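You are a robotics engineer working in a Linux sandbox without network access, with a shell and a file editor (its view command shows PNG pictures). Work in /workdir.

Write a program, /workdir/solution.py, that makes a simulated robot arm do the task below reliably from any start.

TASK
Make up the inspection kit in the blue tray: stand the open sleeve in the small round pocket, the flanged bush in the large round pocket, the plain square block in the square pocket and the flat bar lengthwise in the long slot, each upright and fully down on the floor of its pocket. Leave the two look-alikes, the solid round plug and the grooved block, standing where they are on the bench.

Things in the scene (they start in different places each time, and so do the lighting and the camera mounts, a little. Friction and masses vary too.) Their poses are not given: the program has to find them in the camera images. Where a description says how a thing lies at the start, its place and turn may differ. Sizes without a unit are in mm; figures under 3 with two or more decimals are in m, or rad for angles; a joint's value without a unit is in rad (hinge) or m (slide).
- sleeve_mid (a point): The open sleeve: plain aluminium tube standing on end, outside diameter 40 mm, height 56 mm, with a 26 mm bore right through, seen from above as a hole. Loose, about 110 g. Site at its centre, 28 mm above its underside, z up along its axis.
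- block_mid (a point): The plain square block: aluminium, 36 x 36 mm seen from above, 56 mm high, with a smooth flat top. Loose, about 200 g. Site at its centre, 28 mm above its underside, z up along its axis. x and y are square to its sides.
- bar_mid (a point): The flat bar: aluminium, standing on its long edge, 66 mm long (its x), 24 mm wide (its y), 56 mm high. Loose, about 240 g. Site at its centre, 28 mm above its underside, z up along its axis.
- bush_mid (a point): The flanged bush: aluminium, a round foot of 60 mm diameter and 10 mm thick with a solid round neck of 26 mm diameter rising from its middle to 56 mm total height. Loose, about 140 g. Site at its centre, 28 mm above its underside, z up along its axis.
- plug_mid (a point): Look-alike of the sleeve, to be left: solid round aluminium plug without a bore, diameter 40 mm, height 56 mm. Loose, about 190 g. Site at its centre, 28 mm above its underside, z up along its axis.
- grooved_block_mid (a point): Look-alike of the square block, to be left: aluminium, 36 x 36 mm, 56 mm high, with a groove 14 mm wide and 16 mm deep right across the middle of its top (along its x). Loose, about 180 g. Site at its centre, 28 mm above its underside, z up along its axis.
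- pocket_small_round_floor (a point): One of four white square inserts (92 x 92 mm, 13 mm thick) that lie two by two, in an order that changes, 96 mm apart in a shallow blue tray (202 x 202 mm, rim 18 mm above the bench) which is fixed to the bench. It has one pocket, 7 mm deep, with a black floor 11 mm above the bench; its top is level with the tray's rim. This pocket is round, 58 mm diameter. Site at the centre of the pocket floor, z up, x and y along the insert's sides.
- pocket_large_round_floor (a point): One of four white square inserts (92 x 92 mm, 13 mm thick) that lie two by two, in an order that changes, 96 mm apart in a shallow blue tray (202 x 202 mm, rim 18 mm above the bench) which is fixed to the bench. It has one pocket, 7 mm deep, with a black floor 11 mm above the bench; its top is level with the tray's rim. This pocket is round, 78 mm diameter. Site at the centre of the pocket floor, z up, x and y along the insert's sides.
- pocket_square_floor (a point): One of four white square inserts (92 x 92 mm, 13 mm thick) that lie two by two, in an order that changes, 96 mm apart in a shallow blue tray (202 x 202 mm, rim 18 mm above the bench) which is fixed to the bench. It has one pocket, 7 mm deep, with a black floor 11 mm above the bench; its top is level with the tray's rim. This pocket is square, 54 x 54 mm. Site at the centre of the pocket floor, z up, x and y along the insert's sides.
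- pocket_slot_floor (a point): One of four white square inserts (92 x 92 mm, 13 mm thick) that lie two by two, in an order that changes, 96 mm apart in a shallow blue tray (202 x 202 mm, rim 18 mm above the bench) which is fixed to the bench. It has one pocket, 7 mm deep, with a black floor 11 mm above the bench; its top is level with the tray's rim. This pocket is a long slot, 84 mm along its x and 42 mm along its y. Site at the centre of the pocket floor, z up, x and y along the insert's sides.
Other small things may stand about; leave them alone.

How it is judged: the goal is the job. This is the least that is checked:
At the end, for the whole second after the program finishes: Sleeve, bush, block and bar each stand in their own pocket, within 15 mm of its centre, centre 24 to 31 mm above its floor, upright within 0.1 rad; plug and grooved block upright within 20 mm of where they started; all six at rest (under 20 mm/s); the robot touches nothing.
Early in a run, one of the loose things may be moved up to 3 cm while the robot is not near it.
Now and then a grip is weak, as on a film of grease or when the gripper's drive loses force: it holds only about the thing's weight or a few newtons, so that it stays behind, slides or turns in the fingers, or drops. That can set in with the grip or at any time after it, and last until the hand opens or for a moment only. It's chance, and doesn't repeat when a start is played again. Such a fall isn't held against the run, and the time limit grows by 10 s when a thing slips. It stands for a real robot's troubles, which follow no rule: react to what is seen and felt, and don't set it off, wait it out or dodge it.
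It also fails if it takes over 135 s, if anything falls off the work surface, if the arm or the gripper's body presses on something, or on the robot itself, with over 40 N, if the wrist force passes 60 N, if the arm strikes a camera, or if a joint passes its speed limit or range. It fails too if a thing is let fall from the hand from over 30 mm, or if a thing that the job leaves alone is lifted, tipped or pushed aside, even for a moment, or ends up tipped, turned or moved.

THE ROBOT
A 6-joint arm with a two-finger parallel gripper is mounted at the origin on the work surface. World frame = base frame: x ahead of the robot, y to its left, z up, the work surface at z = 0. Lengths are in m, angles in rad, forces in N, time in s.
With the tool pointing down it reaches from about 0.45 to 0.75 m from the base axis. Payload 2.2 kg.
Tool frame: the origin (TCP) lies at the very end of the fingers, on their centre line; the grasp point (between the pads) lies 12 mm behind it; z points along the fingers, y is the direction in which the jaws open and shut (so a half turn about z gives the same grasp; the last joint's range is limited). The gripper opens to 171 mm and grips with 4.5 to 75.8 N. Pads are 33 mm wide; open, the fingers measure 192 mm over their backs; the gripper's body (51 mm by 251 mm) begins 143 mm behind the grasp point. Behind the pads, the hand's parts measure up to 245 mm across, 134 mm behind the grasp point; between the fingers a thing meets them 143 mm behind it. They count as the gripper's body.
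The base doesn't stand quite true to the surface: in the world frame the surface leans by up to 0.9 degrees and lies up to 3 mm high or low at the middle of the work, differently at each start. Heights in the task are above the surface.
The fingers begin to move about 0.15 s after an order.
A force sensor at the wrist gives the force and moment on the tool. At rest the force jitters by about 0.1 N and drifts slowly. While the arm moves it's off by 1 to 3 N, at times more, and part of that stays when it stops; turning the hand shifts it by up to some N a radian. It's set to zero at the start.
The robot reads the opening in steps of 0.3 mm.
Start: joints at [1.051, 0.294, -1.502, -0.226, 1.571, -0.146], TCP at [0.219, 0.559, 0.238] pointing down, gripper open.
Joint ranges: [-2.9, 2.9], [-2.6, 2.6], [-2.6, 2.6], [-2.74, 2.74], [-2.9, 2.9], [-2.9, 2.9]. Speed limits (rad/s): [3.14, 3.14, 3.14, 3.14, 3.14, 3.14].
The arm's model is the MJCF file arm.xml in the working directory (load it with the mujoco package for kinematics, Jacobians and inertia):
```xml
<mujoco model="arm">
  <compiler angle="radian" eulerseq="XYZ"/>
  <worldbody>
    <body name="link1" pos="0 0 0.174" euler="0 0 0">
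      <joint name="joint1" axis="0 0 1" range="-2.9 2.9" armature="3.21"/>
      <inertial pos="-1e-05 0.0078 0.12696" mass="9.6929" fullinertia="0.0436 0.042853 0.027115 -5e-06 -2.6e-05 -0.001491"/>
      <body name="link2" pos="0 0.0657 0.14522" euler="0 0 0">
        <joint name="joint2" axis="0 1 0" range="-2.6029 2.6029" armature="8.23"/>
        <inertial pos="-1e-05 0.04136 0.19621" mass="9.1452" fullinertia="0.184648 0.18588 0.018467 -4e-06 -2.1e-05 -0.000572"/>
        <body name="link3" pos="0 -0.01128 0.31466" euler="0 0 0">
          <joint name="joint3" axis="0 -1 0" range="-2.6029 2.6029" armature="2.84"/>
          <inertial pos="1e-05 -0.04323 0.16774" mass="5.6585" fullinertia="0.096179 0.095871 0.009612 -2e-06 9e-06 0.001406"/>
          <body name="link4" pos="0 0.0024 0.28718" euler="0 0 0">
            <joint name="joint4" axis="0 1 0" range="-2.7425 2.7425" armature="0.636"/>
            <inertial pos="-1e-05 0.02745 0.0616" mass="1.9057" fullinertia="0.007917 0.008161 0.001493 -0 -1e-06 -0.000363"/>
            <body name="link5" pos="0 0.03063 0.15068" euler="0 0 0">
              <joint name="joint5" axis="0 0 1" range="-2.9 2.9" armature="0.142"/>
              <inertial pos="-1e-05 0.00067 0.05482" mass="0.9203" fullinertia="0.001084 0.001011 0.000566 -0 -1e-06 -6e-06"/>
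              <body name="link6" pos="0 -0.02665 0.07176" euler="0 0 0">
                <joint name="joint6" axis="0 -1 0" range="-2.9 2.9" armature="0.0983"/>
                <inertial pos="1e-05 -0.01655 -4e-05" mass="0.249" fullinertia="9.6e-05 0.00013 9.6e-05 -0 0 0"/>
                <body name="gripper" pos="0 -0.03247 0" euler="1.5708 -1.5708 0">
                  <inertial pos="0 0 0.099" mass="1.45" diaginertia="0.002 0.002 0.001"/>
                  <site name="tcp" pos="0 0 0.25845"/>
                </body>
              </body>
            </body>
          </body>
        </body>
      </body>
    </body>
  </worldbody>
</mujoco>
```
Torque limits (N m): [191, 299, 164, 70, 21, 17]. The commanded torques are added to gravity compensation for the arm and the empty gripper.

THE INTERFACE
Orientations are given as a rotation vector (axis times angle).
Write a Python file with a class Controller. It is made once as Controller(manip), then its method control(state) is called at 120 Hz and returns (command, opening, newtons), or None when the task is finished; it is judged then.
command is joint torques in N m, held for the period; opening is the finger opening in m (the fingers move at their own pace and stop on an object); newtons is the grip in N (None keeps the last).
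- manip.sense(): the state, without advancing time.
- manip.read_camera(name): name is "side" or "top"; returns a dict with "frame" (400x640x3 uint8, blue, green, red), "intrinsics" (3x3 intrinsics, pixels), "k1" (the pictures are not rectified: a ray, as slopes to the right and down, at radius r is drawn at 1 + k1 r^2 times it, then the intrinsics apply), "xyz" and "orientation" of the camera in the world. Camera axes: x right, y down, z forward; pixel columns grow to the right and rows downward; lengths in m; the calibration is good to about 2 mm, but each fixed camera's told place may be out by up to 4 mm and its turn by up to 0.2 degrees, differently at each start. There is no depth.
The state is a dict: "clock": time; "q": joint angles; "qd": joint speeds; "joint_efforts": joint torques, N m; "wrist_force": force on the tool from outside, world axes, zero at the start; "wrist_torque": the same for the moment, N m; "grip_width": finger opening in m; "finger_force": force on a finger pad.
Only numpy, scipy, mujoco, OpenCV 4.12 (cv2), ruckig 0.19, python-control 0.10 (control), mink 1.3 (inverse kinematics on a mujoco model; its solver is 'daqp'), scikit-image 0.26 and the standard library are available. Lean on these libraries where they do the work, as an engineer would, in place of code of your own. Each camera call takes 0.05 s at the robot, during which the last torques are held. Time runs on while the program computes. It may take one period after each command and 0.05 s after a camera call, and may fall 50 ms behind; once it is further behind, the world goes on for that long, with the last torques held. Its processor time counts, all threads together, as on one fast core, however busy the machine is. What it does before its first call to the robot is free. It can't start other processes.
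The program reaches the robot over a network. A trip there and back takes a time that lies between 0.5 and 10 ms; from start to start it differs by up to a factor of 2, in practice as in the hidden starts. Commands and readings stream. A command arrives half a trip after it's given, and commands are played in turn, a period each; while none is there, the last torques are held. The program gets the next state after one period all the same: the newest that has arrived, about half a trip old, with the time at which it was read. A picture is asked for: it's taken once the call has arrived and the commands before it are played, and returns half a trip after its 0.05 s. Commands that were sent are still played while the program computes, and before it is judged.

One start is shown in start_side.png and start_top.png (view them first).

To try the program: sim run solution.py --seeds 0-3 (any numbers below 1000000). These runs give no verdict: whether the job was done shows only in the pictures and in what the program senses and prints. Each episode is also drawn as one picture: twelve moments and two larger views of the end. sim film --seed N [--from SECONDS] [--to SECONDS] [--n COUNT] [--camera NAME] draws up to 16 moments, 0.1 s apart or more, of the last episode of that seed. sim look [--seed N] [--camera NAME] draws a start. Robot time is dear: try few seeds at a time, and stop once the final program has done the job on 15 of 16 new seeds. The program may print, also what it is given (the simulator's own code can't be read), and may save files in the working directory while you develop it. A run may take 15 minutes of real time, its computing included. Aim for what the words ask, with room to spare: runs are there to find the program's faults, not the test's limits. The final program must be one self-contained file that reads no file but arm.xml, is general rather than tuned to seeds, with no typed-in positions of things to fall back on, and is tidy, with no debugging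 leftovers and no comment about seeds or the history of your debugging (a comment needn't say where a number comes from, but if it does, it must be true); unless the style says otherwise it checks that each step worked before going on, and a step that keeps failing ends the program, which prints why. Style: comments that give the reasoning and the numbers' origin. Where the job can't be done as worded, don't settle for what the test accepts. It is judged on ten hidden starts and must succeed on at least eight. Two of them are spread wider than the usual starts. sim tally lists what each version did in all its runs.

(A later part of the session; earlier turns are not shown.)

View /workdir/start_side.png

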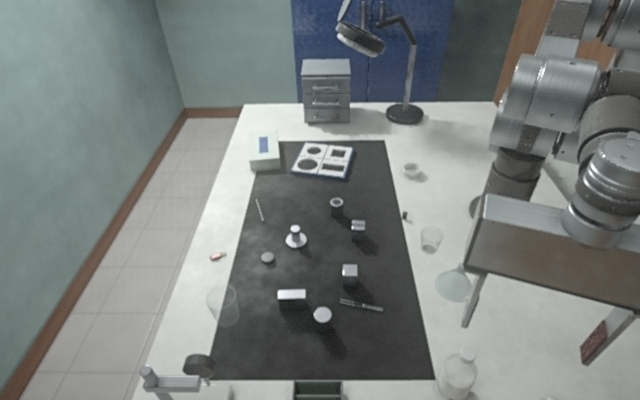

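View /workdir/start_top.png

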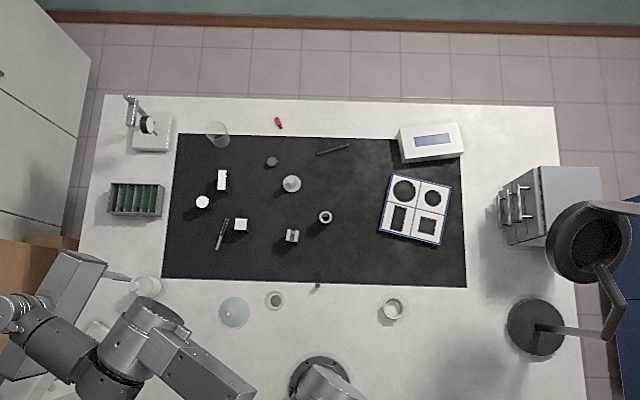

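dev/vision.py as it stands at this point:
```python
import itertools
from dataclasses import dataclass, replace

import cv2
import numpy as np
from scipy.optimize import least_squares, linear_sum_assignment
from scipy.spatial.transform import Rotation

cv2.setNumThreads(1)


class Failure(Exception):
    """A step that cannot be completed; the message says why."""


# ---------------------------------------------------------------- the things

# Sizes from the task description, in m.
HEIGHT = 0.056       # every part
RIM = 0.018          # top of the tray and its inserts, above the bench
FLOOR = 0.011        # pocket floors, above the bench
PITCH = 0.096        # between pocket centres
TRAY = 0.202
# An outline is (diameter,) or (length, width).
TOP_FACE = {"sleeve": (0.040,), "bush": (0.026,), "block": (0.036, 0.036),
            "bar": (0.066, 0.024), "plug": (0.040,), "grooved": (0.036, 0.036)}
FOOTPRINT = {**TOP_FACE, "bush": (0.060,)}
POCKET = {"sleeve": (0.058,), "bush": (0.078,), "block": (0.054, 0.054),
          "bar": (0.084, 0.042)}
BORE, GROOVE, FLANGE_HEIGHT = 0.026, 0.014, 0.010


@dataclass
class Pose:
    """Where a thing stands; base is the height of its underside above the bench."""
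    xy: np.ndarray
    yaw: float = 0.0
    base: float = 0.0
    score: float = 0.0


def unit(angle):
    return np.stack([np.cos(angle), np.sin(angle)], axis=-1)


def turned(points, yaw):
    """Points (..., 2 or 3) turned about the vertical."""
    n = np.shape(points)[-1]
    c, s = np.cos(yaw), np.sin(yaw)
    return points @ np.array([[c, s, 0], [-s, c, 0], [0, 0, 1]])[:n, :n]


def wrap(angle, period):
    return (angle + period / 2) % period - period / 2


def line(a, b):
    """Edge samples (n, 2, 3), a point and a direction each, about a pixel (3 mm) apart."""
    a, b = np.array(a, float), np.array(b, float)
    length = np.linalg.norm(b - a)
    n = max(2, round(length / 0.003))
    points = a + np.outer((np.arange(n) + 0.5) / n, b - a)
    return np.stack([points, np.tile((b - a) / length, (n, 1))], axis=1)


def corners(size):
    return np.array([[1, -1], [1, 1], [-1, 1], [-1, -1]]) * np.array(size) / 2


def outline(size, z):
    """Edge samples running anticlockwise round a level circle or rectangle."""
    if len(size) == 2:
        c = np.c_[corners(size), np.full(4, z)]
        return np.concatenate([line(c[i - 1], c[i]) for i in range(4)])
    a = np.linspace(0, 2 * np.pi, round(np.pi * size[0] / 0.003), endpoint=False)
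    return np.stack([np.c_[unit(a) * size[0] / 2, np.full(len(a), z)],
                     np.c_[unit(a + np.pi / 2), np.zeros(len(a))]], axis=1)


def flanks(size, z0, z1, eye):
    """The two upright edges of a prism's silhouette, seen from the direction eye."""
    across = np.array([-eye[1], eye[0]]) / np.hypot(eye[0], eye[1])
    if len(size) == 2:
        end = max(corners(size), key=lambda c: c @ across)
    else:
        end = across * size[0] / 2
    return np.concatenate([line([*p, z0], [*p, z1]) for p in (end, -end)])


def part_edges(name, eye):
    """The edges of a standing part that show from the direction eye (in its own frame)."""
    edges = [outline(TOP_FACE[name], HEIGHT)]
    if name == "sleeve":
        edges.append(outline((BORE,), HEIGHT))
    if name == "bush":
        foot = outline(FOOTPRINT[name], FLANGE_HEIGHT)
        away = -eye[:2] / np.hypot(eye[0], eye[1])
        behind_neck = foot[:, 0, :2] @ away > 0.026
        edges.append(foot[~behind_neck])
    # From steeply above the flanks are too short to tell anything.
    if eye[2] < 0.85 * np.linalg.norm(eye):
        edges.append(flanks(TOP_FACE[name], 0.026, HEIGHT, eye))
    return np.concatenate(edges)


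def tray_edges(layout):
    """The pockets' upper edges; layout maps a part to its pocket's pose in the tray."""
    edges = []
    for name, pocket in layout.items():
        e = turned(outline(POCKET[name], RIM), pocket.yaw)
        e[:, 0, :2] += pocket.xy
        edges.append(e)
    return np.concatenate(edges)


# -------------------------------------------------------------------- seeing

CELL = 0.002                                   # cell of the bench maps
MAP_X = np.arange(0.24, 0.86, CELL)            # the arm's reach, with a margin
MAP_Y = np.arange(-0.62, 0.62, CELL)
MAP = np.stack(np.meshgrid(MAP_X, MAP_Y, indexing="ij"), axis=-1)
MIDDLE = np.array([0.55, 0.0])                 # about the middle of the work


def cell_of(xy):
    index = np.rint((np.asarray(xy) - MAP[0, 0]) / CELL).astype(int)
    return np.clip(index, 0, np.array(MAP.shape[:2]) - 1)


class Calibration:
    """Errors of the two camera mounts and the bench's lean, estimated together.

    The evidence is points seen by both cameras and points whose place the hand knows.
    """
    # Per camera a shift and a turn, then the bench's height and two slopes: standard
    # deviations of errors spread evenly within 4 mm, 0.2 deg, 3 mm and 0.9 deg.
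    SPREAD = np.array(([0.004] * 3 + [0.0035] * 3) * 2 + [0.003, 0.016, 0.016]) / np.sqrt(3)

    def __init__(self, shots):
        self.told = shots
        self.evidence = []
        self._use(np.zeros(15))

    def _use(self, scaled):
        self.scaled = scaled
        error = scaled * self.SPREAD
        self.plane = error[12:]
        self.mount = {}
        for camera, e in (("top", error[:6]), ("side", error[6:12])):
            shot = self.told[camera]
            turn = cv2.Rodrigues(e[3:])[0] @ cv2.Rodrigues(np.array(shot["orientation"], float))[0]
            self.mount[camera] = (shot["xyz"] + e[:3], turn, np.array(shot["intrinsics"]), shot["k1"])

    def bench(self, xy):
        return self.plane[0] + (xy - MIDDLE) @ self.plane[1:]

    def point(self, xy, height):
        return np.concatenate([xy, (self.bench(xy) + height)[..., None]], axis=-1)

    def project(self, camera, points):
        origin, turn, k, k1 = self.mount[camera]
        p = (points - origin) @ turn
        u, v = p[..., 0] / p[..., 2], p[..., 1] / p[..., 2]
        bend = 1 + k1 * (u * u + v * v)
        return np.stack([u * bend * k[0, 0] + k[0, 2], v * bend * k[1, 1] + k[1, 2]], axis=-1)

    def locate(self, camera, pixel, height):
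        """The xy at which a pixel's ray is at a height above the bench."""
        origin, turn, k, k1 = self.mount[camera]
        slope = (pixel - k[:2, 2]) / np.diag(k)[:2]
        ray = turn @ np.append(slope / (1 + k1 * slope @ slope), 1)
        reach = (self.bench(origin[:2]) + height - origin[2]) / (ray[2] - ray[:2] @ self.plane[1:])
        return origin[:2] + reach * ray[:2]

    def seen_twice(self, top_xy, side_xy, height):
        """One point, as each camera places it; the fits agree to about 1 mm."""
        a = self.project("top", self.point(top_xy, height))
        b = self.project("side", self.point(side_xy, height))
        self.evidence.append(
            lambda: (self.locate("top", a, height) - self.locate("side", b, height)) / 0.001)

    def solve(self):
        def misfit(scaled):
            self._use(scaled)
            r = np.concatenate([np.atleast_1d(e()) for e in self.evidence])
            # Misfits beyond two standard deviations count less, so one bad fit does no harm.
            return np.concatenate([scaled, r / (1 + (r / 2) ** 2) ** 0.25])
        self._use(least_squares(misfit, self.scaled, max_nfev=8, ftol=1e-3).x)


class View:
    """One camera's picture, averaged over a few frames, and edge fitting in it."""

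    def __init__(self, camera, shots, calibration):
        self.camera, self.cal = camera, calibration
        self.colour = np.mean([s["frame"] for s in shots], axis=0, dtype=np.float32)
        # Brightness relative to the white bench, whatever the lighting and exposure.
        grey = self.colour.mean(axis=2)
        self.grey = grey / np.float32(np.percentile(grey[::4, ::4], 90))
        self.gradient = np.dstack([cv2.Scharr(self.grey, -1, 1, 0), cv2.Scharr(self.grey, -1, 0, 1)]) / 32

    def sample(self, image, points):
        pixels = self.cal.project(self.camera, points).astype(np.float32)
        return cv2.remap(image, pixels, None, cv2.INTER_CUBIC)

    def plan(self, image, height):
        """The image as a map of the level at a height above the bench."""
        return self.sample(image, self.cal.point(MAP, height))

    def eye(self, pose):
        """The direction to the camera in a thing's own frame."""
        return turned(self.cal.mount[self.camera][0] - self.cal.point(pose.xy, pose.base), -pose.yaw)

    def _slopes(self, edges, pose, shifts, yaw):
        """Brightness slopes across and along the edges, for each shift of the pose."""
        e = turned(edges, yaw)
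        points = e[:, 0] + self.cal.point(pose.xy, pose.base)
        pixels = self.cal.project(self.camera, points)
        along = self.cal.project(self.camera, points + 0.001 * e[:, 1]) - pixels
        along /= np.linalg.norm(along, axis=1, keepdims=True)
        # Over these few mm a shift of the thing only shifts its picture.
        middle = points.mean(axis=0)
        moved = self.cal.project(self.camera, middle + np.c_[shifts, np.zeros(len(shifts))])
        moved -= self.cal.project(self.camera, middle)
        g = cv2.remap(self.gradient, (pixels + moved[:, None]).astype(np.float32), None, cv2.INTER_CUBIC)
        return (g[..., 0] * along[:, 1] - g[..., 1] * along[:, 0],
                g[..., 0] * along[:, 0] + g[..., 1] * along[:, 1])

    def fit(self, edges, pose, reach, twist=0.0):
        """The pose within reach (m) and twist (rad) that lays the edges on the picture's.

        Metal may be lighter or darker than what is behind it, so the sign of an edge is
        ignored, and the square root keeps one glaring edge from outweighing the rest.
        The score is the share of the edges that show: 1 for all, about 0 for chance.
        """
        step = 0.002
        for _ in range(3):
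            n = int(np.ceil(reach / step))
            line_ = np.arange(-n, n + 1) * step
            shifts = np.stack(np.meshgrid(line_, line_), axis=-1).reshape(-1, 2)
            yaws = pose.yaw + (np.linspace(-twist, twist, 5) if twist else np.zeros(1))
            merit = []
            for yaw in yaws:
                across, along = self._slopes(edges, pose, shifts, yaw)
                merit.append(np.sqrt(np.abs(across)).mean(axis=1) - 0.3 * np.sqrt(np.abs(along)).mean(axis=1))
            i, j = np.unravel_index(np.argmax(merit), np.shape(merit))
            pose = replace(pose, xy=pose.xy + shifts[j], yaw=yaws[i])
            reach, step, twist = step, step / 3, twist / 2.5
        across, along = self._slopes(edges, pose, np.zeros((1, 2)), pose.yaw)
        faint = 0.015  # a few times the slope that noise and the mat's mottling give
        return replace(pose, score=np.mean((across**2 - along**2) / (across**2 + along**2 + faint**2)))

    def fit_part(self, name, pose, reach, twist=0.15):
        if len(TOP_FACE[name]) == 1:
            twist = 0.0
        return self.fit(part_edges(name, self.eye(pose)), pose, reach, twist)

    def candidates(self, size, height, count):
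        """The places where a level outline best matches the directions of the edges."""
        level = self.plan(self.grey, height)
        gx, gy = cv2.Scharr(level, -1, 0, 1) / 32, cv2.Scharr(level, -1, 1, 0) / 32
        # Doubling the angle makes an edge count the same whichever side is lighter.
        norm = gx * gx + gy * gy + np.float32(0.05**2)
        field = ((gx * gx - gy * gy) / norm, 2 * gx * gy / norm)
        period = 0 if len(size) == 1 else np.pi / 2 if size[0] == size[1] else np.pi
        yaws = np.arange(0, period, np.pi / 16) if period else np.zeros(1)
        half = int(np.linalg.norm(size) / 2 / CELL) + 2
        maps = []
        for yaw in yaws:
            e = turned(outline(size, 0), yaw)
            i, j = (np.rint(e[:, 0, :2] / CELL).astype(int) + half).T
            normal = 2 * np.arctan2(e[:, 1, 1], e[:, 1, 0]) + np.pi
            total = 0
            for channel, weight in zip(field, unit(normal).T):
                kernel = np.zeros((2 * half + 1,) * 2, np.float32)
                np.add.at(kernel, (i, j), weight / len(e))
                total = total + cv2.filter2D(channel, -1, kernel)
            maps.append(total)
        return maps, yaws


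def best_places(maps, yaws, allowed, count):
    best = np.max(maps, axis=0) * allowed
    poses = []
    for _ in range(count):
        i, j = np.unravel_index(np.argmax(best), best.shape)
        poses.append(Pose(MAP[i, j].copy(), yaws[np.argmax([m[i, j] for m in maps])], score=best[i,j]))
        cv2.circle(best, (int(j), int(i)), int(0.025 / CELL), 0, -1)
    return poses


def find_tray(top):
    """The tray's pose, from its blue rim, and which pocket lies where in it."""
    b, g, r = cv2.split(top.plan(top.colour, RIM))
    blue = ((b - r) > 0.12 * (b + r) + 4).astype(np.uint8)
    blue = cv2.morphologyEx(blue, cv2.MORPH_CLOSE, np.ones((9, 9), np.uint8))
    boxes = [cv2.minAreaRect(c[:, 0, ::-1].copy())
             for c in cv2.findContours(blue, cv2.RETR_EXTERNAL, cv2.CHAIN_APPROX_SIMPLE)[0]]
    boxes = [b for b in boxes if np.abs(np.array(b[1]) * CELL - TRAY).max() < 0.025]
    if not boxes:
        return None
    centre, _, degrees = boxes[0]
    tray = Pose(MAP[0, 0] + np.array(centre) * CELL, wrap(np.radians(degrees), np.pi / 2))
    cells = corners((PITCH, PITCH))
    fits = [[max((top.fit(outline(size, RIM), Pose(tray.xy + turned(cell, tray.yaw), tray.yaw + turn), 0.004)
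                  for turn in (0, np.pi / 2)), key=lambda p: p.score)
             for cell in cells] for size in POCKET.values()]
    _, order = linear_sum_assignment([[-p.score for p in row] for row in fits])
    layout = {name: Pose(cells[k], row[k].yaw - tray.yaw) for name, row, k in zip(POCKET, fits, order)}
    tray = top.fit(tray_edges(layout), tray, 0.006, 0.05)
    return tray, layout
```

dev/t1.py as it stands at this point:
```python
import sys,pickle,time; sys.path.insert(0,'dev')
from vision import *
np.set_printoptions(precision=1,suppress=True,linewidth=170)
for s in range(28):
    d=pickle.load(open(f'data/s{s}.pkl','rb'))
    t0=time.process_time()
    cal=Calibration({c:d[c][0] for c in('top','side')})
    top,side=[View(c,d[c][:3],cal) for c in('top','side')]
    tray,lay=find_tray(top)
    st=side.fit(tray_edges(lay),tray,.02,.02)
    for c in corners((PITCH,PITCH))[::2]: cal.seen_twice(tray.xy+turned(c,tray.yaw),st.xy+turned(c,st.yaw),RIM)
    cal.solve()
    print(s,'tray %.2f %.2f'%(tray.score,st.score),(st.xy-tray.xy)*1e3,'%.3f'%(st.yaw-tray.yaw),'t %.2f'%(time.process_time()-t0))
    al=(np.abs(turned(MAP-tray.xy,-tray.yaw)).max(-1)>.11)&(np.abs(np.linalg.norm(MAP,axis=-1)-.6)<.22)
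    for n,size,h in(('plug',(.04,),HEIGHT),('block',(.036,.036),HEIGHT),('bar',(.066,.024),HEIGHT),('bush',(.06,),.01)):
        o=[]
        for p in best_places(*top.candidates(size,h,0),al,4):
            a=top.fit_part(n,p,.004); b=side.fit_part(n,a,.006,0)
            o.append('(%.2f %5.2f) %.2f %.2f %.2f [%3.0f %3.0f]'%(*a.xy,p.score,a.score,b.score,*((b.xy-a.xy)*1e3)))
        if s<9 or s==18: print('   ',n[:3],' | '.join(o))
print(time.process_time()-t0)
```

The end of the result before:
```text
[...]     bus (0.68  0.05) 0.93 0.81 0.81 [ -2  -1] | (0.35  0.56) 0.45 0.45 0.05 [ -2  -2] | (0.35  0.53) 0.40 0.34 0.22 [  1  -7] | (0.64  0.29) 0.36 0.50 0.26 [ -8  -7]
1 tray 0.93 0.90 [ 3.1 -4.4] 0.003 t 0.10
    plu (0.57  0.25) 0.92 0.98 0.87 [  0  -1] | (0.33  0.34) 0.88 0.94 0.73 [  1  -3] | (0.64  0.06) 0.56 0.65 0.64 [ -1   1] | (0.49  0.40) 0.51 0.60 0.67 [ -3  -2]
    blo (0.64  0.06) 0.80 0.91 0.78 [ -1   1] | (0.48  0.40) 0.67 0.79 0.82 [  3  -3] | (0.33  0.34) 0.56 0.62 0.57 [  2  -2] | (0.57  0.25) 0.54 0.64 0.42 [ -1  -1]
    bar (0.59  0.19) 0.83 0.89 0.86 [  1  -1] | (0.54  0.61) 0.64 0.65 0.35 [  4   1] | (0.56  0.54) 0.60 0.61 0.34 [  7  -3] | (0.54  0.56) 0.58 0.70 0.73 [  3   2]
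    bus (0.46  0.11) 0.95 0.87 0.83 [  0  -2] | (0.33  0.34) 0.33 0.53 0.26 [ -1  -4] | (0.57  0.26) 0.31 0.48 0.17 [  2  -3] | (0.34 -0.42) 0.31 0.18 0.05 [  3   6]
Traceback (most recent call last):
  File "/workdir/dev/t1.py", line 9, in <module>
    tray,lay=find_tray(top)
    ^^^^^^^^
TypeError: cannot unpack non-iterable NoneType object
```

```bash
cd /workdir; python - <<'E'
s=open('dev/vision.py').read()
a=s.index("    def candidates(self")
s=s[:a]+'''    def candidates(self, size, height, allowed, count):
        """The allowed places where a level outline best matches the edges' directions."""
        level = self.plan(self.grey, height)
        gx, gy = cv2.Scharr(level, -1, 0, 1) / 32, cv2.Scharr(level, -1, 1, 0) / 32
        # Doubling the angle makes an edge count the same whichever side is lighter.
        norm = gx * gx + gy * gy + np.float32(0.05**2)
        field = ((gx * gx - gy * gy) / norm, 2 * gx * gy / norm)
        radius = np.linalg.norm(size) / 2
        # Yaw steps that move a corner by 6 mm, so that one of them is within a pixel.
        yaws = np.arange(0, symmetry(size), 0.006 / radius) if len(size) == 2 else [0.0]
        half = int(radius / CELL) + 2
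        maps = np.zeros((len(yaws), *level.shape), np.float32)
        for total, yaw in zip(maps, yaws):
            e = turned(outline(size, 0), yaw)
            cells = tuple((np.rint(e[:, 0, :2] / CELL).astype(int) + half).T)
            normal = 2 * np.arctan2(e[:, 1, 1], e[:, 1, 0]) + np.pi
            for channel, weight in zip(field, unit(normal).T):
                kernel = np.zeros((2 * half + 1,) * 2, np.float32)
                np.add.at(kernel, cells, weight / len(e))
                total += cv2.filter2D(channel, -1, kernel)
        best = maps.max(axis=0) * allowed
        poses = []
        for _ in range(count):
            i, j = np.unravel_index(np.argmax(best), best.shape)
            poses.append(Pose(MAP[i, j].copy(), yaws[np.argmax(maps[:, i, j])]))
            cv2.circle(best, (int(j), int(i)), int(0.025 / CELL), 0, -1)
        return poses


def find_tray(top):
    """The tray's pose, and each part's pocket as a pose within the tray."""
    cells = corners((PITCH, PITCH))
    found = []
    for tray in top.candidates((INSERTS, INSERTS), RIM, REACHABLE, 2):
        fits = [[max((top.fit(outline(size, RIM), Pose(tray.xy + turned(cell, tray.yaw), tray.yaw + turn), 0.004)
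                      for turn in np.arange(0, symmetry(size) or 1, np.pi / 2)), key=lambda p: p.score)
                 for cell in cells] for size in POCKET.values()]
        _, order = linear_sum_assignment([[-p.score for p in row] for row in fits])
        layout = {name: Pose(cells[k], row[k].yaw - tray.yaw) for name, row, k in zip(POCKET, fits, order)}
        found.append((top.fit(tray_edges(layout), tray, 0.006, 0.05), layout))
    return max(found, key=lambda f: f[0].score)
'''
s=s.replace("TRAY = 0.202\n","TRAY = 0.202\nINSERTS = 0.188      # across the four white inserts\n")
s=s.replace("def line(a, b)",'''def symmetry(size):
    """The least turn that leaves an outline as it was; 0 for a circle."""
    return 0.0 if len(size) == 1 else np.pi / 2 if size[0] == size[1] else np.pi


def line(a, b)''')
s=s.replace("MIDDLE = np","REACHABLE = np.abs(np.linalg.norm(MAP, axis=-1) - 0.6) < 0.21\nMIDDLE = np")
open('dev/vision.py','w').write(s)
E
sed -i 's/best_places(\*top.candidates(size,h,0),al,4)/top.candidates(size,h,al,4)/; s/(%.2f %5.2f) %.2f %.2f %.2f/(%.2f %5.2f) %.2f %.2f/; s/p.score,a.score/a.score/; s/if s<9 or s==18/if 1/' dev/t1.py; python dev/t1.py
```

```text
0 tray 0.94 0.89 [-4.4  2.7] 0.006 t 0.53
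    plu (0.44  0.22) 0.98 0.82 [ -2  -6] | (0.63  0.29) 0.98 0.92 [ -2  -6] | (0.67  0.04) 0.78 0.36 [ -3   4] | (0.61  0.17) 0.58 0.53 [  1  -4]
    blo (0.61  0.17) 0.90 0.86 [ -2  -5] | (0.58  0.36) 0.72 0.72 [ -3  -7] | (0.63  0.29) 0.57 0.60 [ -1  -5] | (0.44  0.22) 0.64 0.50 [ -3  -5]
    bar (0.51  0.04) 0.93 0.80 [ -1  -3] | (0.55  0.61) 0.70 0.00 [ -9  -8] | (0.55  0.56) 0.68 0.78 [ -2  -4] | (0.58  0.56) 0.67 0.76 [ -4  -3]
    bus (0.68  0.05) 0.80 0.81 [ -2  -2] | (0.35  0.56) 0.45 0.05 [ -3  -3] | (0.35  0.53) 0.33 0.22 [  1  -8] | (0.64  0.29) 0.50 0.18 [ -5  -3]
1 tray 0.93 0.90 [ 3.1 -4.2] 0.004 t 0.48
    plu (0.57  0.25) 0.98 0.88 [  0  -1] | (0.33  0.34) 0.94 0.72 [  1  -3] | (0.64  0.06) 0.65 0.64 [ -1   0] | (0.49  0.40) 0.60 0.67 [ -3  -3]
    blo (0.64  0.06) 0.91 0.78 [ -1   1] | (0.48  0.40) 0.78 0.84 [  3  -4] | (0.33  0.34) 0.61 0.57 [  2  -2] | (0.57  0.25) 0.57 0.52 [  1  -1]
    bar (0.59  0.19) 0.89 0.86 [  1  -1] | (0.54  0.61) 0.66 0.35 [  4   1] | (0.56  0.54) 0.61 0.32 [  1  -3] | (0.54  0.56) 0.70 0.73 [  3   2]
    bus (0.46  0.11) 0.87 0.83 [  1  -1] | (0.33  0.34) 0.53 0.25 [ -1  -4] | (0.57  0.26) 0.48 0.15 [  6  -2] | (0.34 -0.42) 0.18 0.05 [  4   3]
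2 tray 0.95 0.87 [ 4.7 15.3] 0.010 t 0.49
    plu (0.71  0.23) 0.96 0.82 [ -2  -7] | (0.33  0.32) 0.92 0.64 [ -2  -4] | (0.53  0.13) 0.65 0.55 [ -4  -6] | (0.61  0.33) 0.57 0.41 [ -7   9]
    blo (0.53  0.13) 0.91 0.77 [ -2  -4] | (0.49  0.39) 0.76 0.85 [ -2  -4] | (0.54  0.62) 0.29 0.22 [  8  -3] | (0.71  0.23) 0.65 0.58 [ -1  -6]
    bar (0.51  0.30) 0.91 0.81 [ -3  -6] | (0.58  0.56) 0.69 0.73 [ -2  -2] | (0.55  0.56) 0.64 0.77 [ -2  -2] | (0.55  0.60) 0.72 0.37 [  3   2]
    bus (0.62  0.34) 0.80 0.81 [ -3  -7] | (0.34  0.61) 0.42 -0.03 [  6  -9] | (0.55  0.59) 0.21 0.12 [ -5  -9] | (0.58 -0.42) 0.21 0.08 [  4   2]
3 tray 0.96 0.87 [-0.7  5.6] -0.014 t 0.50
    plu (0.42  0.11) 0.98 0.81 [  0   0] | (0.61  0.16) 0.98 0.88 [ -0  -2] | (0.60  0.24) 0.61 0.36 [  2  -2] | (0.44  0.36) 0.77 0.01 [ -3   3]
    blo (0.60  0.24) 0.89 0.69 [ -0  -1] | (0.39  0.25) 0.83 0.69 [  0   1] | (0.61  0.16) 0.66 0.59 [ -1  -1] | (0.42  0.11) 0.58 0.55 [ -0   1]
    bar (0.71  0.11) 0.89 0.77 [  0  -2] | (0.56 -0.57) 0.67 0.27 [ -8  -8] | (0.57  0.55) 0.68 0.77 [  0   4] | (0.55  0.55) 0.69 0.58 [  1   6]
    bus (0.60  0.02) 0.80 0.76 [ -1  -1] | (0.61  0.25) 0.47 0.14 [  3   2] | (0.62  0.16) 0.49 0.23 [ -8  -5] | (0.33  0.60) 0.32 0.00 [ -9  -9]
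4 tray 0.96 0.90 [5.3 3.1] 0.010 t 0.48
    plu (0.57  0.16) 0.99 0.83 [ -2   1] | (0.71  0.41) 0.95 0.99 [ -2   2] | (0.34  0.30) 0.61 0.32 [ -1  -2] | (0.42  0.11) 0.78 0.09 [  1   8]
    blo (0.34  0.30) 0.89 0.55 [ -1  -2] | (0.68  0.15) 0.67 0.69 [ -1   1] | (0.71  0.41) 0.62 0.56 [ -2   2] | (0.57  0.16) 0.60 0.47 [  0   2]
    bar (0.59  0.34) 0.92 0.82 [ -2   0] | (0.55 -0.60) 0.75 0.18 [  3  -9] | (0.54 -0.57) 0.65 0.15 [  8  -4] | (0.55  0.51) 0.52 0.03 [ -2  -2]
    bus (0.66  0.25) 0.83 0.91 [ -2   2] | (0.35  0.58) 0.49 -0.01 [ -5  -3] | (0.34  0.31) 0.54 0.15 [ -2  -0] | (0.57  0.16) 0.52 0.23 [  4  -1]
5 tray 0.96 0.91 [2.9 3.3] 0.007 t 0.48
    plu (0.64  0.07) 0.99 0.81 [ -1  -1] | (0.51  0.28) 0.98 0.90 [ -2  -5] | (0.43  0.13) 0.63 0.51 [ -1  -4] | (0.54  0.33) 0.78 0.08 [ -0  -1]
    blo (0.42  0.13) 0.88 0.71 [ -1  -3] | (0.56  0.13) 0.74 0.81 [ -0  -1] | (0.64  0.07) 0.62 0.48 [ -1  -0] | (0.51  0.28) 0.61 0.61 [ -3  -4]
    bar (0.60  0.23) 0.92 0.72 [ -2  -2] | (0.55  0.58) 0.70 0.38 [ -4  -4] | (0.57  0.56) 0.69 0.78 [ -3  -2] | (0.55  0.61) 0.71 0.00 [ -9  -9]
    bus (0.43  0.25) 0.80 0.88 [ -2  -5] | (0.32  0.57) 0.48 0.02 [ -4  -6] | (0.64  0.07) 0.50 0.23 [  4  -5] | (0.43  0.13) 0.36 0.10 [ -1  -4]
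6 tray 0.95 0.91 [0.  0.4] 0.000 t 0.48
    plu (0.47  0.19) 0.98 0.86 [  1   0] | (0.47  0.34) 0.98 0.88 [  2  -0] | (0.54  0.17) 0.60 0.44 [  2  -1] | (0.47  0.07) 0.65 0.37 [  3   6]
    blo (0.54  0.16) 0.92 0.72 [  1  -1] | (0.47  0.19) 0.57 0.41 [  4  -2] | (0.47  0.34) 0.61 0.51 [  1   0] | (0.57  0.23) 0.75 0.74 [  2   0]
    bar (0.65  0.24) 0.92 0.78 [  2  -0] | (0.54  0.53) 0.62 0.31 [ -8   1] | (0.57  0.53) 0.58 0.32 [ -5   1] | (0.55  0.51) 0.54 0.03 [ -0  -6]
    bus (0.46  0.08) 0.85 0.83 [  2   1] | (0.34 -0.43) 0.13 0.00 [  2   9] | (0.34  0.49) 0.16 0.31 [  4   8] | (0.59  0.56) 0.34 0.19 [ -0  -8]
7 tray 0.95 0.90 [3.1 3.1] -0.004 t 0.47
    plu (0.55  0.39) 0.99 0.98 [ -1  -4] | (0.65  0.16) 0.99 0.85 [ -0  -3] | (0.42  0.10) 0.59 0.55 [  0  -0] | (0.67  0.25) 0.66 0.07 [  8   4]
    blo (0.42  0.10) 0.92 0.68 [  1  -1] | (0.55  0.23) 0.72 0.61 [  0  -3] | (0.65  0.16) 0.58 0.49 [ -4  -6] | (0.55  0.39) 0.56 0.57 [ -1  -4]
    bar (0.40  0.39) 0.92 0.91 [ -1  -3] | (0.56  0.53) 0.59 0.32 [  2  -5] | (0.55 -0.57) 0.69 0.06 [  2   1] | (0.53  0.53) 0.59 0.31 [ -6  -5]
    bus (0.41  0.21) 0.81 0.88 [ -0  -3] | (0.66  0.16) 0.49 0.24 [ -2  -4] | (0.56  0.40) 0.47 0.21 [ -1  -8] | (0.34  0.49) 0.18 0.27 [  0   5]
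8 tray 0.96 0.92 [-2.2 -3.6] 0.006 t 0.49
    plu (0.57  0.13) 0.98 0.88 [ -1   1] | (0.51  0.35) 0.98 0.89 [ -1   1] | (0.45  0.45) 0.51 0.65 [ -1  -0] | (0.60  0.20) 0.69 0.44 [  7   8]
    blo (0.45  0.45) 0.88 0.91 [ -1   0] | (0.39  0.10) 0.85 0.64 [ -1  -0] | (0.57  0.13) 0.60 0.59 [ -2   0] | (0.51  0.35) 0.57 0.54 [  2   0]
    bar (0.41  0.33) 0.92 0.74 [ -1  -0] | (0.55  0.60) 0.70 0.11 [  1  -9] | (0.57  0.53) 0.67 0.34 [ -2   2] | (0.55  0.55) 0.70 0.74 [  1   7]
    bus (0.60  0.21) 0.87 0.90 [ -1   1] | (0.57  0.12) 0.47 0.25 [ -1   8] | (0.49 -0.61) 0.29 0.25 [ -9  -8] | (0.52  0.35) 0.51 0.20 [ -5  -7]
9 tray 0.95 0.89 [-2.2 13.6] 0.008 t 0.49
    plu (0.49  0.13) 0.99 0.79 [ -1  -2] | (0.71  0.21) 0.97 0.80 [ -2   2] | (0.45  0.05) 0.68 0.55 [  1  -4] | (0.60  0.19) 0.66 0.33 [  2  -5]
    blo (0.45  0.05) 0.91 0.68 [ -1  -4] | (0.49  0.13) 0.58 0.49 [ -0  -1] | (0.68  0.35) 0.70 0.81 [ -3   3] | (0.71  0.21) 0.61 0.47 [ -4   4]
    bar (0.51  0.23) 0.91 0.84 [ -1  -1] | (0.56 -0.56) 0.61 0.15 [ -3   9] | (0.55  0.58) 0.69 0.76 [ -1   5] | (0.57  0.56) 0.68 0.76 [ -1   5]
    bus (0.61  0.19) 0.89 0.86 [ -1  -1] | (0.72  0.21) 0.55 0.22 [ -4   0] | (0.34 -0.42) 0.16 0.03 [  5  -1] | (0.49  0.14) 0.47 0.15 [  4  -9]
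10 tray 0.95 0.89 [1.6 9.3] 0.025 t 0.48
    plu (0.70  0.09) 0.97 0.69 [ -3  -1] | (0.46  0.18) 0.98 0.84 [ -3  -2] | (0.58  0.19) 0.61 0.62 [ -2  -4] | (0.50  0.43) 0.71 0.41 [  4   8]
    blo (0.58  0.19) 0.87 0.72 [ -2  -3] | (0.59  0.37) 0.75 0.75 [ -2  -4] | (0.46  0.18) 0.69 0.48 [ -3  -2] | (0.70  0.09) 0.59 0.35 [ -5   0]
    bar (0.62  0.13) 0.93 0.83 [ -3  -0] | (0.56 -0.57) 0.67 0.25 [  0  -3] | (0.55  0.56) 0.72 0.74 [ -3   1] | (0.54 -0.57) 0.69 0.18 [ -2  -4]
    bus (0.51  0.43) 0.80 0.94 [ -4  -4] | (0.71  0.08) 0.42 0.19 [ -2  -4] | (0.34 -0.42) 0.17 0.06 [  1   6] | (0.71 -0.23) 0.28 0.09 [ -2  -3]
11 tray 0.94 0.91 [8.4 0.9] 0.005 t 0.48
    plu (0.45  0.19) 0.98 0.84 [  1   2] | (0.63  0.26) 0.98 0.94 [  1   2] | (0.59  0.14) 0.62 0.60 [ -0   0] | (0.52  0.09) 0.45 0.54 [  3   1]
    blo (0.59  0.14) 0.90 0.69 [  1   1] | (0.52  0.09) 0.80 0.71 [  2   2] | (0.45  0.19) 0.60 0.56 [  1   2] | (0.63  0.26) 0.58 0.51 [  5   1]
    bar (0.42  0.29) 0.92 0.83 [  2   2] | (0.54 -0.57) 0.71 0.18 [ -9  -4] | (0.56  0.53) 0.61 0.33 [  6   3] | (0.77 -0.25) 0.69 0.55 [ -5   9]
    bus (0.55  0.30) 0.78 0.93 [  1   2] | (0.64  0.26) 0.51 0.28 [ -2   1] | (0.66  0.28) 0.33 0.19 [  7  -9] | (0.32  0.59) 0.33 0.06 [  3  -9]
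12 tray 0.95 0.93 [ 2.4 -2.7] 0.006 t 0.47
    plu (0.68  0.05) 0.99 0.69 [  1  -8] | (0.38  0.26) 0.96 0.82 [ -0   2] | (0.51  0.28) 0.69 0.54 [  2   3] | (0.52  0.20) 0.81 0.14 [ -7   8]
    blo (0.51  0.28) 0.90 0.60 [ -2  -2] | (0.52  0.11) 0.79 0.39 [ -1   6] | (0.68  0.05) 0.60 0.43 [ -3  -6] | (0.38  0.26) 0.62 0.58 [ -1   3]
    bar (0.58  0.13) 0.92 0.58 [ -0   7] | (0.55 -0.57) 0.77 0.19 [ -8  -6] | (0.56 -0.61) 0.78 0.25 [  9  -9] | (0.57  0.53) 0.69 0.30 [  6   4]
    bus (0.43  0.19) 0.87 0.89 [ -2   2] | (0.68  0.05) 0.47 0.14 [  1  -9] | (0.29  0.57) 0.64 0.25 [ -6   9] | (0.51  0.29) 0.43 0.15 [ -4   3]
13 tray 0.95 0.91 [-4.7  2.2] 0.010 t 0.47
    plu (0.68  0.24) 0.99 0.82 [  0  -4] | (0.54  0.15) 0.97 0.70 [  0  -3] | (0.56  0.37) 0.93 0.12 [ -7  -1] | (0.51  0.33) 0.63 0.52 [  0  -6]
    blo (0.51  0.33) 0.91 0.72 [ -1  -6] | (0.64  0.14) 0.68 0.72 [ -1  -1] | (0.68  0.24) 0.61 0.48 [  1  -3] | (0.54  0.15) 0.60 0.45 [  0  -3]
    bar (0.43  0.23) 0.92 0.77 [ -1  -4] | (0.55 -0.57) 0.65 0.25 [ -9  -4] | (0.56 -0.57) 0.62 0.24 [  5  -1] | (0.55  0.61) 0.66 0.01 [  9  -9]
    bus (0.53  0.07) 0.86 0.62 [ -1  -4] | (0.32  0.57) 0.47 0.16 [  8  -5] | (0.51  0.34) 0.41 0.13 [ -2  -9] | (0.54  0.16) 0.35 0.26 [  8  -9]
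14 tray 0.95 0.93 [ 4.  -3.3] -0.002 t 0.49
    plu (0.68  0.10) 0.98 0.78 [  0  -0] | (0.54  0.08) 0.99 0.82 [  0   0] | (0.53  0.28) 0.75 0.31 [ -0   6] | (0.55  0.17) 0.65 0.52 [  0   1]
    blo (0.49  0.39) 0.88 0.78 [  1   1] | (0.55  0.17) 0.89 0.77 [  0   1] | (0.68  0.10) 0.61 0.45 [  2   3] | (0.54  0.08) 0.62 0.52 [  0   0]
    bar (0.34  0.35) 0.92 0.75 [  3   2] | (0.56 -0.57) 0.78 0.10 [ -2   7] | (0.57  0.53) 0.64 0.34 [  0   1] | (0.54  0.53) 0.65 0.29 [ -8   2]
    bus (0.54  0.28) 0.83 0.93 [  0   0] | (0.55  0.18) 0.41 0.20 [  7  -9] | (0.34  0.49) 0.22 0.31 [  5   9] | (0.68  0.10) 0.47 0.22 [  6  -3]
15 tray 0.94 0.91 [-2.   6.2] -0.006 t 0.47
    plu (0.47  0.06) 0.98 0.83 [  1  -1] | (0.59  0.10) 0.95 0.82 [  0  -2] | (0.63  0.32) 0.81 0.18 [  2   3] | (0.54  0.17) 0.57 0.64 [  0  -3]
    blo (0.54  0.17) 0.89 0.73 [  0  -2] | (0.41  0.24) 0.84 0.69 [  1  -3] | (0.47  0.06) 0.59 0.57 [  1   0] | (0.59  0.10) 0.63 0.49 [ -2  -2]
    bar (0.66  0.07) 0.84 0.80 [  0  -2] | (0.54 -0.56) 0.77 0.21 [  8   0] | (0.55 -0.60) 0.74 0.22 [ -9  -6] | (0.56 -0.56) 0.55 0.22 [  3   1]
    bus (0.64  0.33) 0.88 0.91 [  0  -4] | (0.59  0.11) 0.41 0.05 [ -7   1] | (0.47  0.06) 0.61 0.29 [ -5  -4] | (0.54  0.17) 0.35 0.10 [  1  -9]
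16 tray 0.95 0.93 [ 5.6 -6.2] 0.006 t 0.50
    plu (0.52  0.28) 0.98 0.85 [ -1   2] | (0.54  0.10) 0.98 0.82 [ -1   1] | (0.47  0.14) 0.57 0.56 [  3   0] | (0.62  0.20) 0.73 0.27 [ -1   2]
    blo (0.47  0.14) 0.89 0.77 [ -0  -0] | (0.70  0.15) 0.72 0.66 [ -1   2] | (0.54  0.10) 0.62 0.52 [ -1   1] | (0.52  0.28) 0.57 0.54 [  0   2]
    bar (0.47  0.03) 0.92 0.76 [ -0  -0] | (0.57  0.52) 0.65 0.35 [ -8   4] | (0.53  0.52) 0.62 0.34 [ -2   4] | (0.55  0.55) 0.71 0.50 [  2   4]
    bus (0.63  0.20) 0.88 0.89 [ -1   2] | (0.52  0.29) 0.50 0.23 [ -1  -8] | (0.54  0.11) 0.54 0.13 [  1   3] | (0.34 -0.43) 0.17 0.08 [  4   3]
17 tray 0.95 0.92 [ 6.  -7.8] -0.002 t 0.52
    plu (0.45  0.26) 0.99 0.92 [ -1  -5] | (0.69  0.12) 0.98 0.90 [ -0  -3] | (0.56  0.41) 0.64 0.66 [ -1  -6] | (0.61  0.16) 0.71 0.31 [  2  -7]
    blo (0.56  0.41) 0.92 0.91 [ -1  -6] | (0.45  0.10) 0.81 0.81 [  0  -2] | (0.45  0.26) 0.57 0.49 [ -2  -4] | (0.69  0.12) 0.63 0.61 [ -0  -2]
    bar (0.35  0.30) 0.90 0.58 [ -2  -4] | (0.55  0.60) 0.69 -0.00 [ -1  -8] | (0.54  0.56) 0.67 0.77 [  0  -2] | (0.57  0.53) 0.65 0.31 [  3  -7]
    bus (0.61  0.15) 0.77 0.80 [ -0  -4] | (0.70  0.12) 0.51 0.28 [ -0  -1] | (0.31  0.58) 0.43 -0.02 [  3  -9] | (0.55  0.59) 0.19 0.07 [ -5  -9]
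18 tray 0.95 0.91 [-0.4  4.7] -0.012 t 0.52
    plu (0.71  0.13) 0.98 0.79 [ -0  -1] | (0.49  0.15) 0.98 0.80 [ -0   1] | (0.62  0.24) 0.63 0.72 [ -1  -1] | (0.53  0.27) 0.76 0.38 [  3  -3]
    blo (0.62  0.24) 0.90 0.82 [  0  -1] | (0.70  0.29) 0.63 0.72 [ -0  -2] | (0.71  0.13) 0.60 0.47 [ -0   0] | (0.49  0.15) 0.60 0.45 [ -1   2]
    bar (0.33  0.39) 0.78 0.73 [ -0   2] | (0.54  0.53) 0.64 0.35 [  5   0] | (0.55 -0.57) 0.64 0.25 [ -4  -4] | (0.54  0.56) 0.71 0.71 [  0   5]
    bus (0.54  0.27) 0.81 0.89 [ -1   0] | (0.55  0.59) 0.24 0.09 [ -8  -6] | (0.49  0.16) 0.47 0.14 [ -8  -6] | (0.34  0.49) 0.17 0.30 [  0   9]
19 tray 0.94 0.90 [ 3.1 -4.7] -0.003 t 0.53
    plu (0.56  0.14) 0.99 0.64 [  0  -2] | (0.68  0.23) 0.99 0.83 [  0  -6] | (0.51  0.28) 0.64 0.48 [ -1  -4] | (0.51  0.06) 0.74 0.37 [  7   7]
    blo (0.51  0.28) 0.90 0.75 [  0  -4] | (0.60  0.41) 0.85 0.59 [  0  -5] | (0.56  0.14) 0.60 0.41 [  5   1] | (0.69  0.23) 0.63 0.59 [  0  -4]
    bar (0.64  0.33) 0.93 0.85 [ -1  -5] | (0.56 -0.60) 0.72 0.21 [ -6   2] | (0.57  0.53) 0.65 0.32 [  8  -5] | (0.55  0.53) 0.62 0.30 [ -7  -4]
    bus (0.52  0.07) 0.87 0.76 [ -1  -2] | (0.56  0.15) 0.49 0.13 [  4  -9] | (0.69  0.24) 0.50 0.21 [  4  -9] | (0.34  0.49) 0.21 0.33 [  5   4]
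20 tray 0.96 0.92 [ 3.8 -4. ] 0.002 t 0.55
    plu (0.57  0.27) 0.99 0.88 [ -0   5] | (0.44  0.13) 0.97 0.81 [  1   4] | (0.39  0.34) 0.75 0.34 [  3   9] | (0.40  0.20) 0.56 0.59 [  0   6]
    blo (0.40  0.20) 0.90 0.79 [  1   6] | (0.57  0.27) 0.59 0.52 [  4   5] | (0.55  0.39) 0.72 0.78 [  1   6] | (0.44  0.13) 0.58 0.50 [  2   5]
    bar (0.64  0.11) 0.93 0.71 [  0   3] | (0.56  0.53) 0.68 0.34 [  4   6] | (0.53  0.53) 0.61 0.34 [ -6   6] | (0.55  0.60) 0.67 0.39 [  2  -9]
    bus (0.40  0.34) 0.88 0.96 [  1   7] | (0.57  0.28) 0.47 0.25 [ -2  -4] | (0.36  0.53) 0.34 0.25 [ -1   4] | (0.44  0.14) 0.44 0.17 [ -8  -7]
21 tray 0.96 0.92 [-6.7 -2.4] 0.008 t 0.52
    plu (0.49  0.46) 0.98 0.98 [ -1  -2] | (0.69  0.25) 0.98 0.84 [ -3   1] | (0.38  0.19) 0.62 0.48 [ -4  -6] | (0.59  0.36) 0.78 -0.03 [ -6   8]
    blo (0.38  0.19) 0.93 0.72 [  1  -2] | (0.60  0.25) 0.79 0.78 [ -1   1] | (0.49  0.46) 0.62 0.63 [ -2  -1] | (0.69  0.25) 0.60 0.44 [ -2   2]
    bar (0.50  0.29) 0.92 0.79 [ -1  -1] | (0.57  0.54) 0.73 0.33 [  6  -2] | (0.54  0.54) 0.63 0.32 [ -6  -3] | (0.54 -0.57) 0.58 0.21 [ -2  -9]
    bus (0.51  0.20) 0.65 0.87 [ -1  -1] | (0.70  0.25) 0.40 0.26 [ -8  -0] | (0.35  0.60) 0.48 0.01 [  5  -9] | (0.54 -0.59) 0.24 0.20 [  8  -9]
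22 tray 0.95 0.90 [0.7 3.1] 0.000 t 0.53
    plu (0.45  0.35) 0.97 0.93 [ -2   1] | (0.72  0.22) 0.97 0.78 [ -2   4] | (0.53  0.29) 0.64 0.58 [ -4   2] | (0.40  0.10) 0.54 0.31 [  5   7]
    blo (0.53  0.29) 0.90 0.84 [ -2   3] | (0.41  0.11) 0.84 0.55 [  0   2] | (0.45  0.35) 0.63 0.66 [ -3   2] | (0.72  0.22) 0.61 0.52 [ -2   5]
    bar (0.57  0.05) 0.92 0.74 [ -2   1] | (0.56 -0.57) 0.76 0.18 [ -2  -8] | (0.55  0.55) 0.68 0.77 [ -1   7] | (0.55  0.60) 0.66 0.15 [ -1  -0]
    bus (0.56  0.21) 0.75 0.83 [ -2   1] | (0.73  0.22) 0.36 0.15 [ -2  -7] | (0.29  0.58) 0.54 0.02 [ -7  -3] | (0.46  0.36) 0.48 0.27 [ -4  -4]
23 tray 0.95 0.91 [-0.4 -1.6] 0.005 t 0.53
    plu (0.61  0.25) 0.99 0.82 [ -2   2] | (0.70  0.25) 0.98 0.82 [ -2   3] | (0.51  0.29) 0.61 0.72 [ -3   0] | (0.65  0.16) 0.60 0.38 [ -4   6]
    blo (0.51  0.29) 0.90 0.78 [ -2   2] | (0.61  0.25) 0.63 0.54 [ -2   3] | (0.58  0.34) 0.68 0.62 [ -2   2] | (0.70  0.25) 0.63 0.58 [ -2   4]
    bar (0.42  0.38) 0.90 0.77 [ -2   2] | (0.55  0.55) 0.69 0.77 [ -2   8] | (0.55  0.57) 0.74 0.76 [ -1   8] | (0.55  0.60) 0.70 0.40 [ -2   7]
    bus (0.66  0.16) 0.86 0.87 [ -3   2] | (0.71  0.25) 0.53 0.15 [ -1  -3] | (0.61  0.25) 0.61 0.20 [ -2   1] | (0.52  0.29) 0.59 0.21 [  3  -8]
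24 tray 0.95 0.89 [  6.4 -10.4] -0.005 t 0.49
    plu (0.38  0.28) 0.98 0.90 [ -2  -5] | (0.40  0.09) 0.98 0.89 [  0  -1] | (0.46  0.17) 0.61 0.53 [ -3  -3] | (0.64  0.27) 0.77 -0.00 [  8  -1]
    blo (0.46  0.17) 0.91 0.71 [ -1  -4] | (0.51  0.37) 0.81 0.72 [ -1  -7] | (0.38  0.28) 0.59 0.53 [ -1  -4] | (0.54 -0.60) 0.44 -0.07 [  1   2]
    bar (0.60  0.35) 0.89 0.88 [ -2  -7] | (0.54 -0.56) 0.71 0.26 [ -7   4] | (0.55  0.55) 0.67 0.77 [ -1   1] | (0.57  0.56) 0.67 0.78 [ -1  -5]
    bus (0.50  0.26) 0.75 0.76 [ -1  -6] | (0.29  0.59) 0.50 0.06 [ -3  -3] | (0.37  0.29) 0.44 0.27 [ -1  -8] | (0.39  0.09) 0.38 0.22 [ -3  -8]
25 tray 0.95 0.91 [ 0.9 -1.3] -0.006 t 0.49
    plu (0.53  0.26) 0.99 0.82 [  3   4] | (0.61  0.10) 0.97 0.81 [  3   4] | (0.45  0.34) 0.84 0.33 [  1   8] | (0.46  0.10) 0.63 0.66 [  1   2]
    blo (0.46  0.10) 0.90 0.82 [  1   3] | (0.59  0.39) 0.66 0.78 [  4   7] | (0.61  0.10) 0.63 0.56 [  3   5] | (0.53  0.26) 0.65 0.42 [  4   4]
    bar (0.58  0.17) 0.91 0.81 [  2   4] | (0.56 -0.57) 0.70 0.22 [  9  -8] | (0.56 -0.60) 0.81 0.24 [  0  -7] | (0.58 -0.57) 0.60 0.18 [ -3  -9]
    bus (0.46  0.34) 0.90 0.95 [  2   4] | (0.63  0.11) 0.28 0.15 [ -9  -2] | (0.34 -0.24) 0.22 0.09 [ -2   9] | (0.54  0.26) 0.48 0.10 [  2  -4]
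26 tray 0.94 0.87 [9.6 4.4] 0.016 t 0.54
    plu (0.59  0.34) 0.99 0.89 [ -2   4] | (0.43  0.35) 0.99 0.85 [ -0   4] | (0.39  0.21) 0.65 0.70 [  0   3] | (0.61  0.08) 0.80 0.42 [ -1  -6]
    blo (0.39  0.21) 0.90 0.80 [ -0   3] | (0.53  0.10) 0.71 0.76 [  0   2] | (0.59  0.34) 0.56 0.54 [ -1   4] | (0.43  0.35) 0.61 0.52 [  1   4]
    bar (0.66  0.20) 0.91 0.76 [ -2   4] | (0.53  0.51) 0.57 0.03 [ -3  -1] | (0.56  0.51) 0.51 0.04 [ -3  -6] | (0.74 -0.28) 0.58 0.22 [  9  -4]
    bus (0.62  0.07) 0.83 0.83 [ -1   2] | (0.59  0.35) 0.44 0.26 [ -2  -5] | (0.43  0.36) 0.40 0.16 [  9   2] | (0.38  0.22) 0.37 0.19 [ -3  -9]
27 tray 0.96 0.90 [-6.7  7.3] -0.004 t 0.49
    plu (0.50  0.31) 0.99 0.89 [ -1  -4] | (0.44  0.11) 0.98 0.79 [ -0  -1] | (0.48  0.17) 0.62 0.73 [ -1  -2] | (0.58  0.23) 0.65 0.32 [  8  -2]
    blo (0.48  0.17) 0.91 0.75 [ -1  -2] | (0.69  0.26) 0.70 0.46 [ -1  -4] | (0.50  0.31) 0.60 0.48 [  0  -3] | (0.43  0.11) 0.61 0.43 [  1  -1]
    bar (0.45  0.36) 0.92 0.78 [ -1  -4] | (0.56 -0.57) 0.78 0.20 [  3  -4] | (0.54 -0.57) 0.63 0.22 [ -2  -2] | (0.57  0.53) 0.61 0.33 [ -1  -6]
    bus (0.60  0.23) 0.83 0.89 [ -2  -4] | (0.34  0.59) 0.56 0.05 [ -8   2] | (0.50  0.32) 0.44 0.16 [  1  -9] | (0.44  0.13) 0.40 0.12 [ -5  -5]
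0.9354704610000013
```

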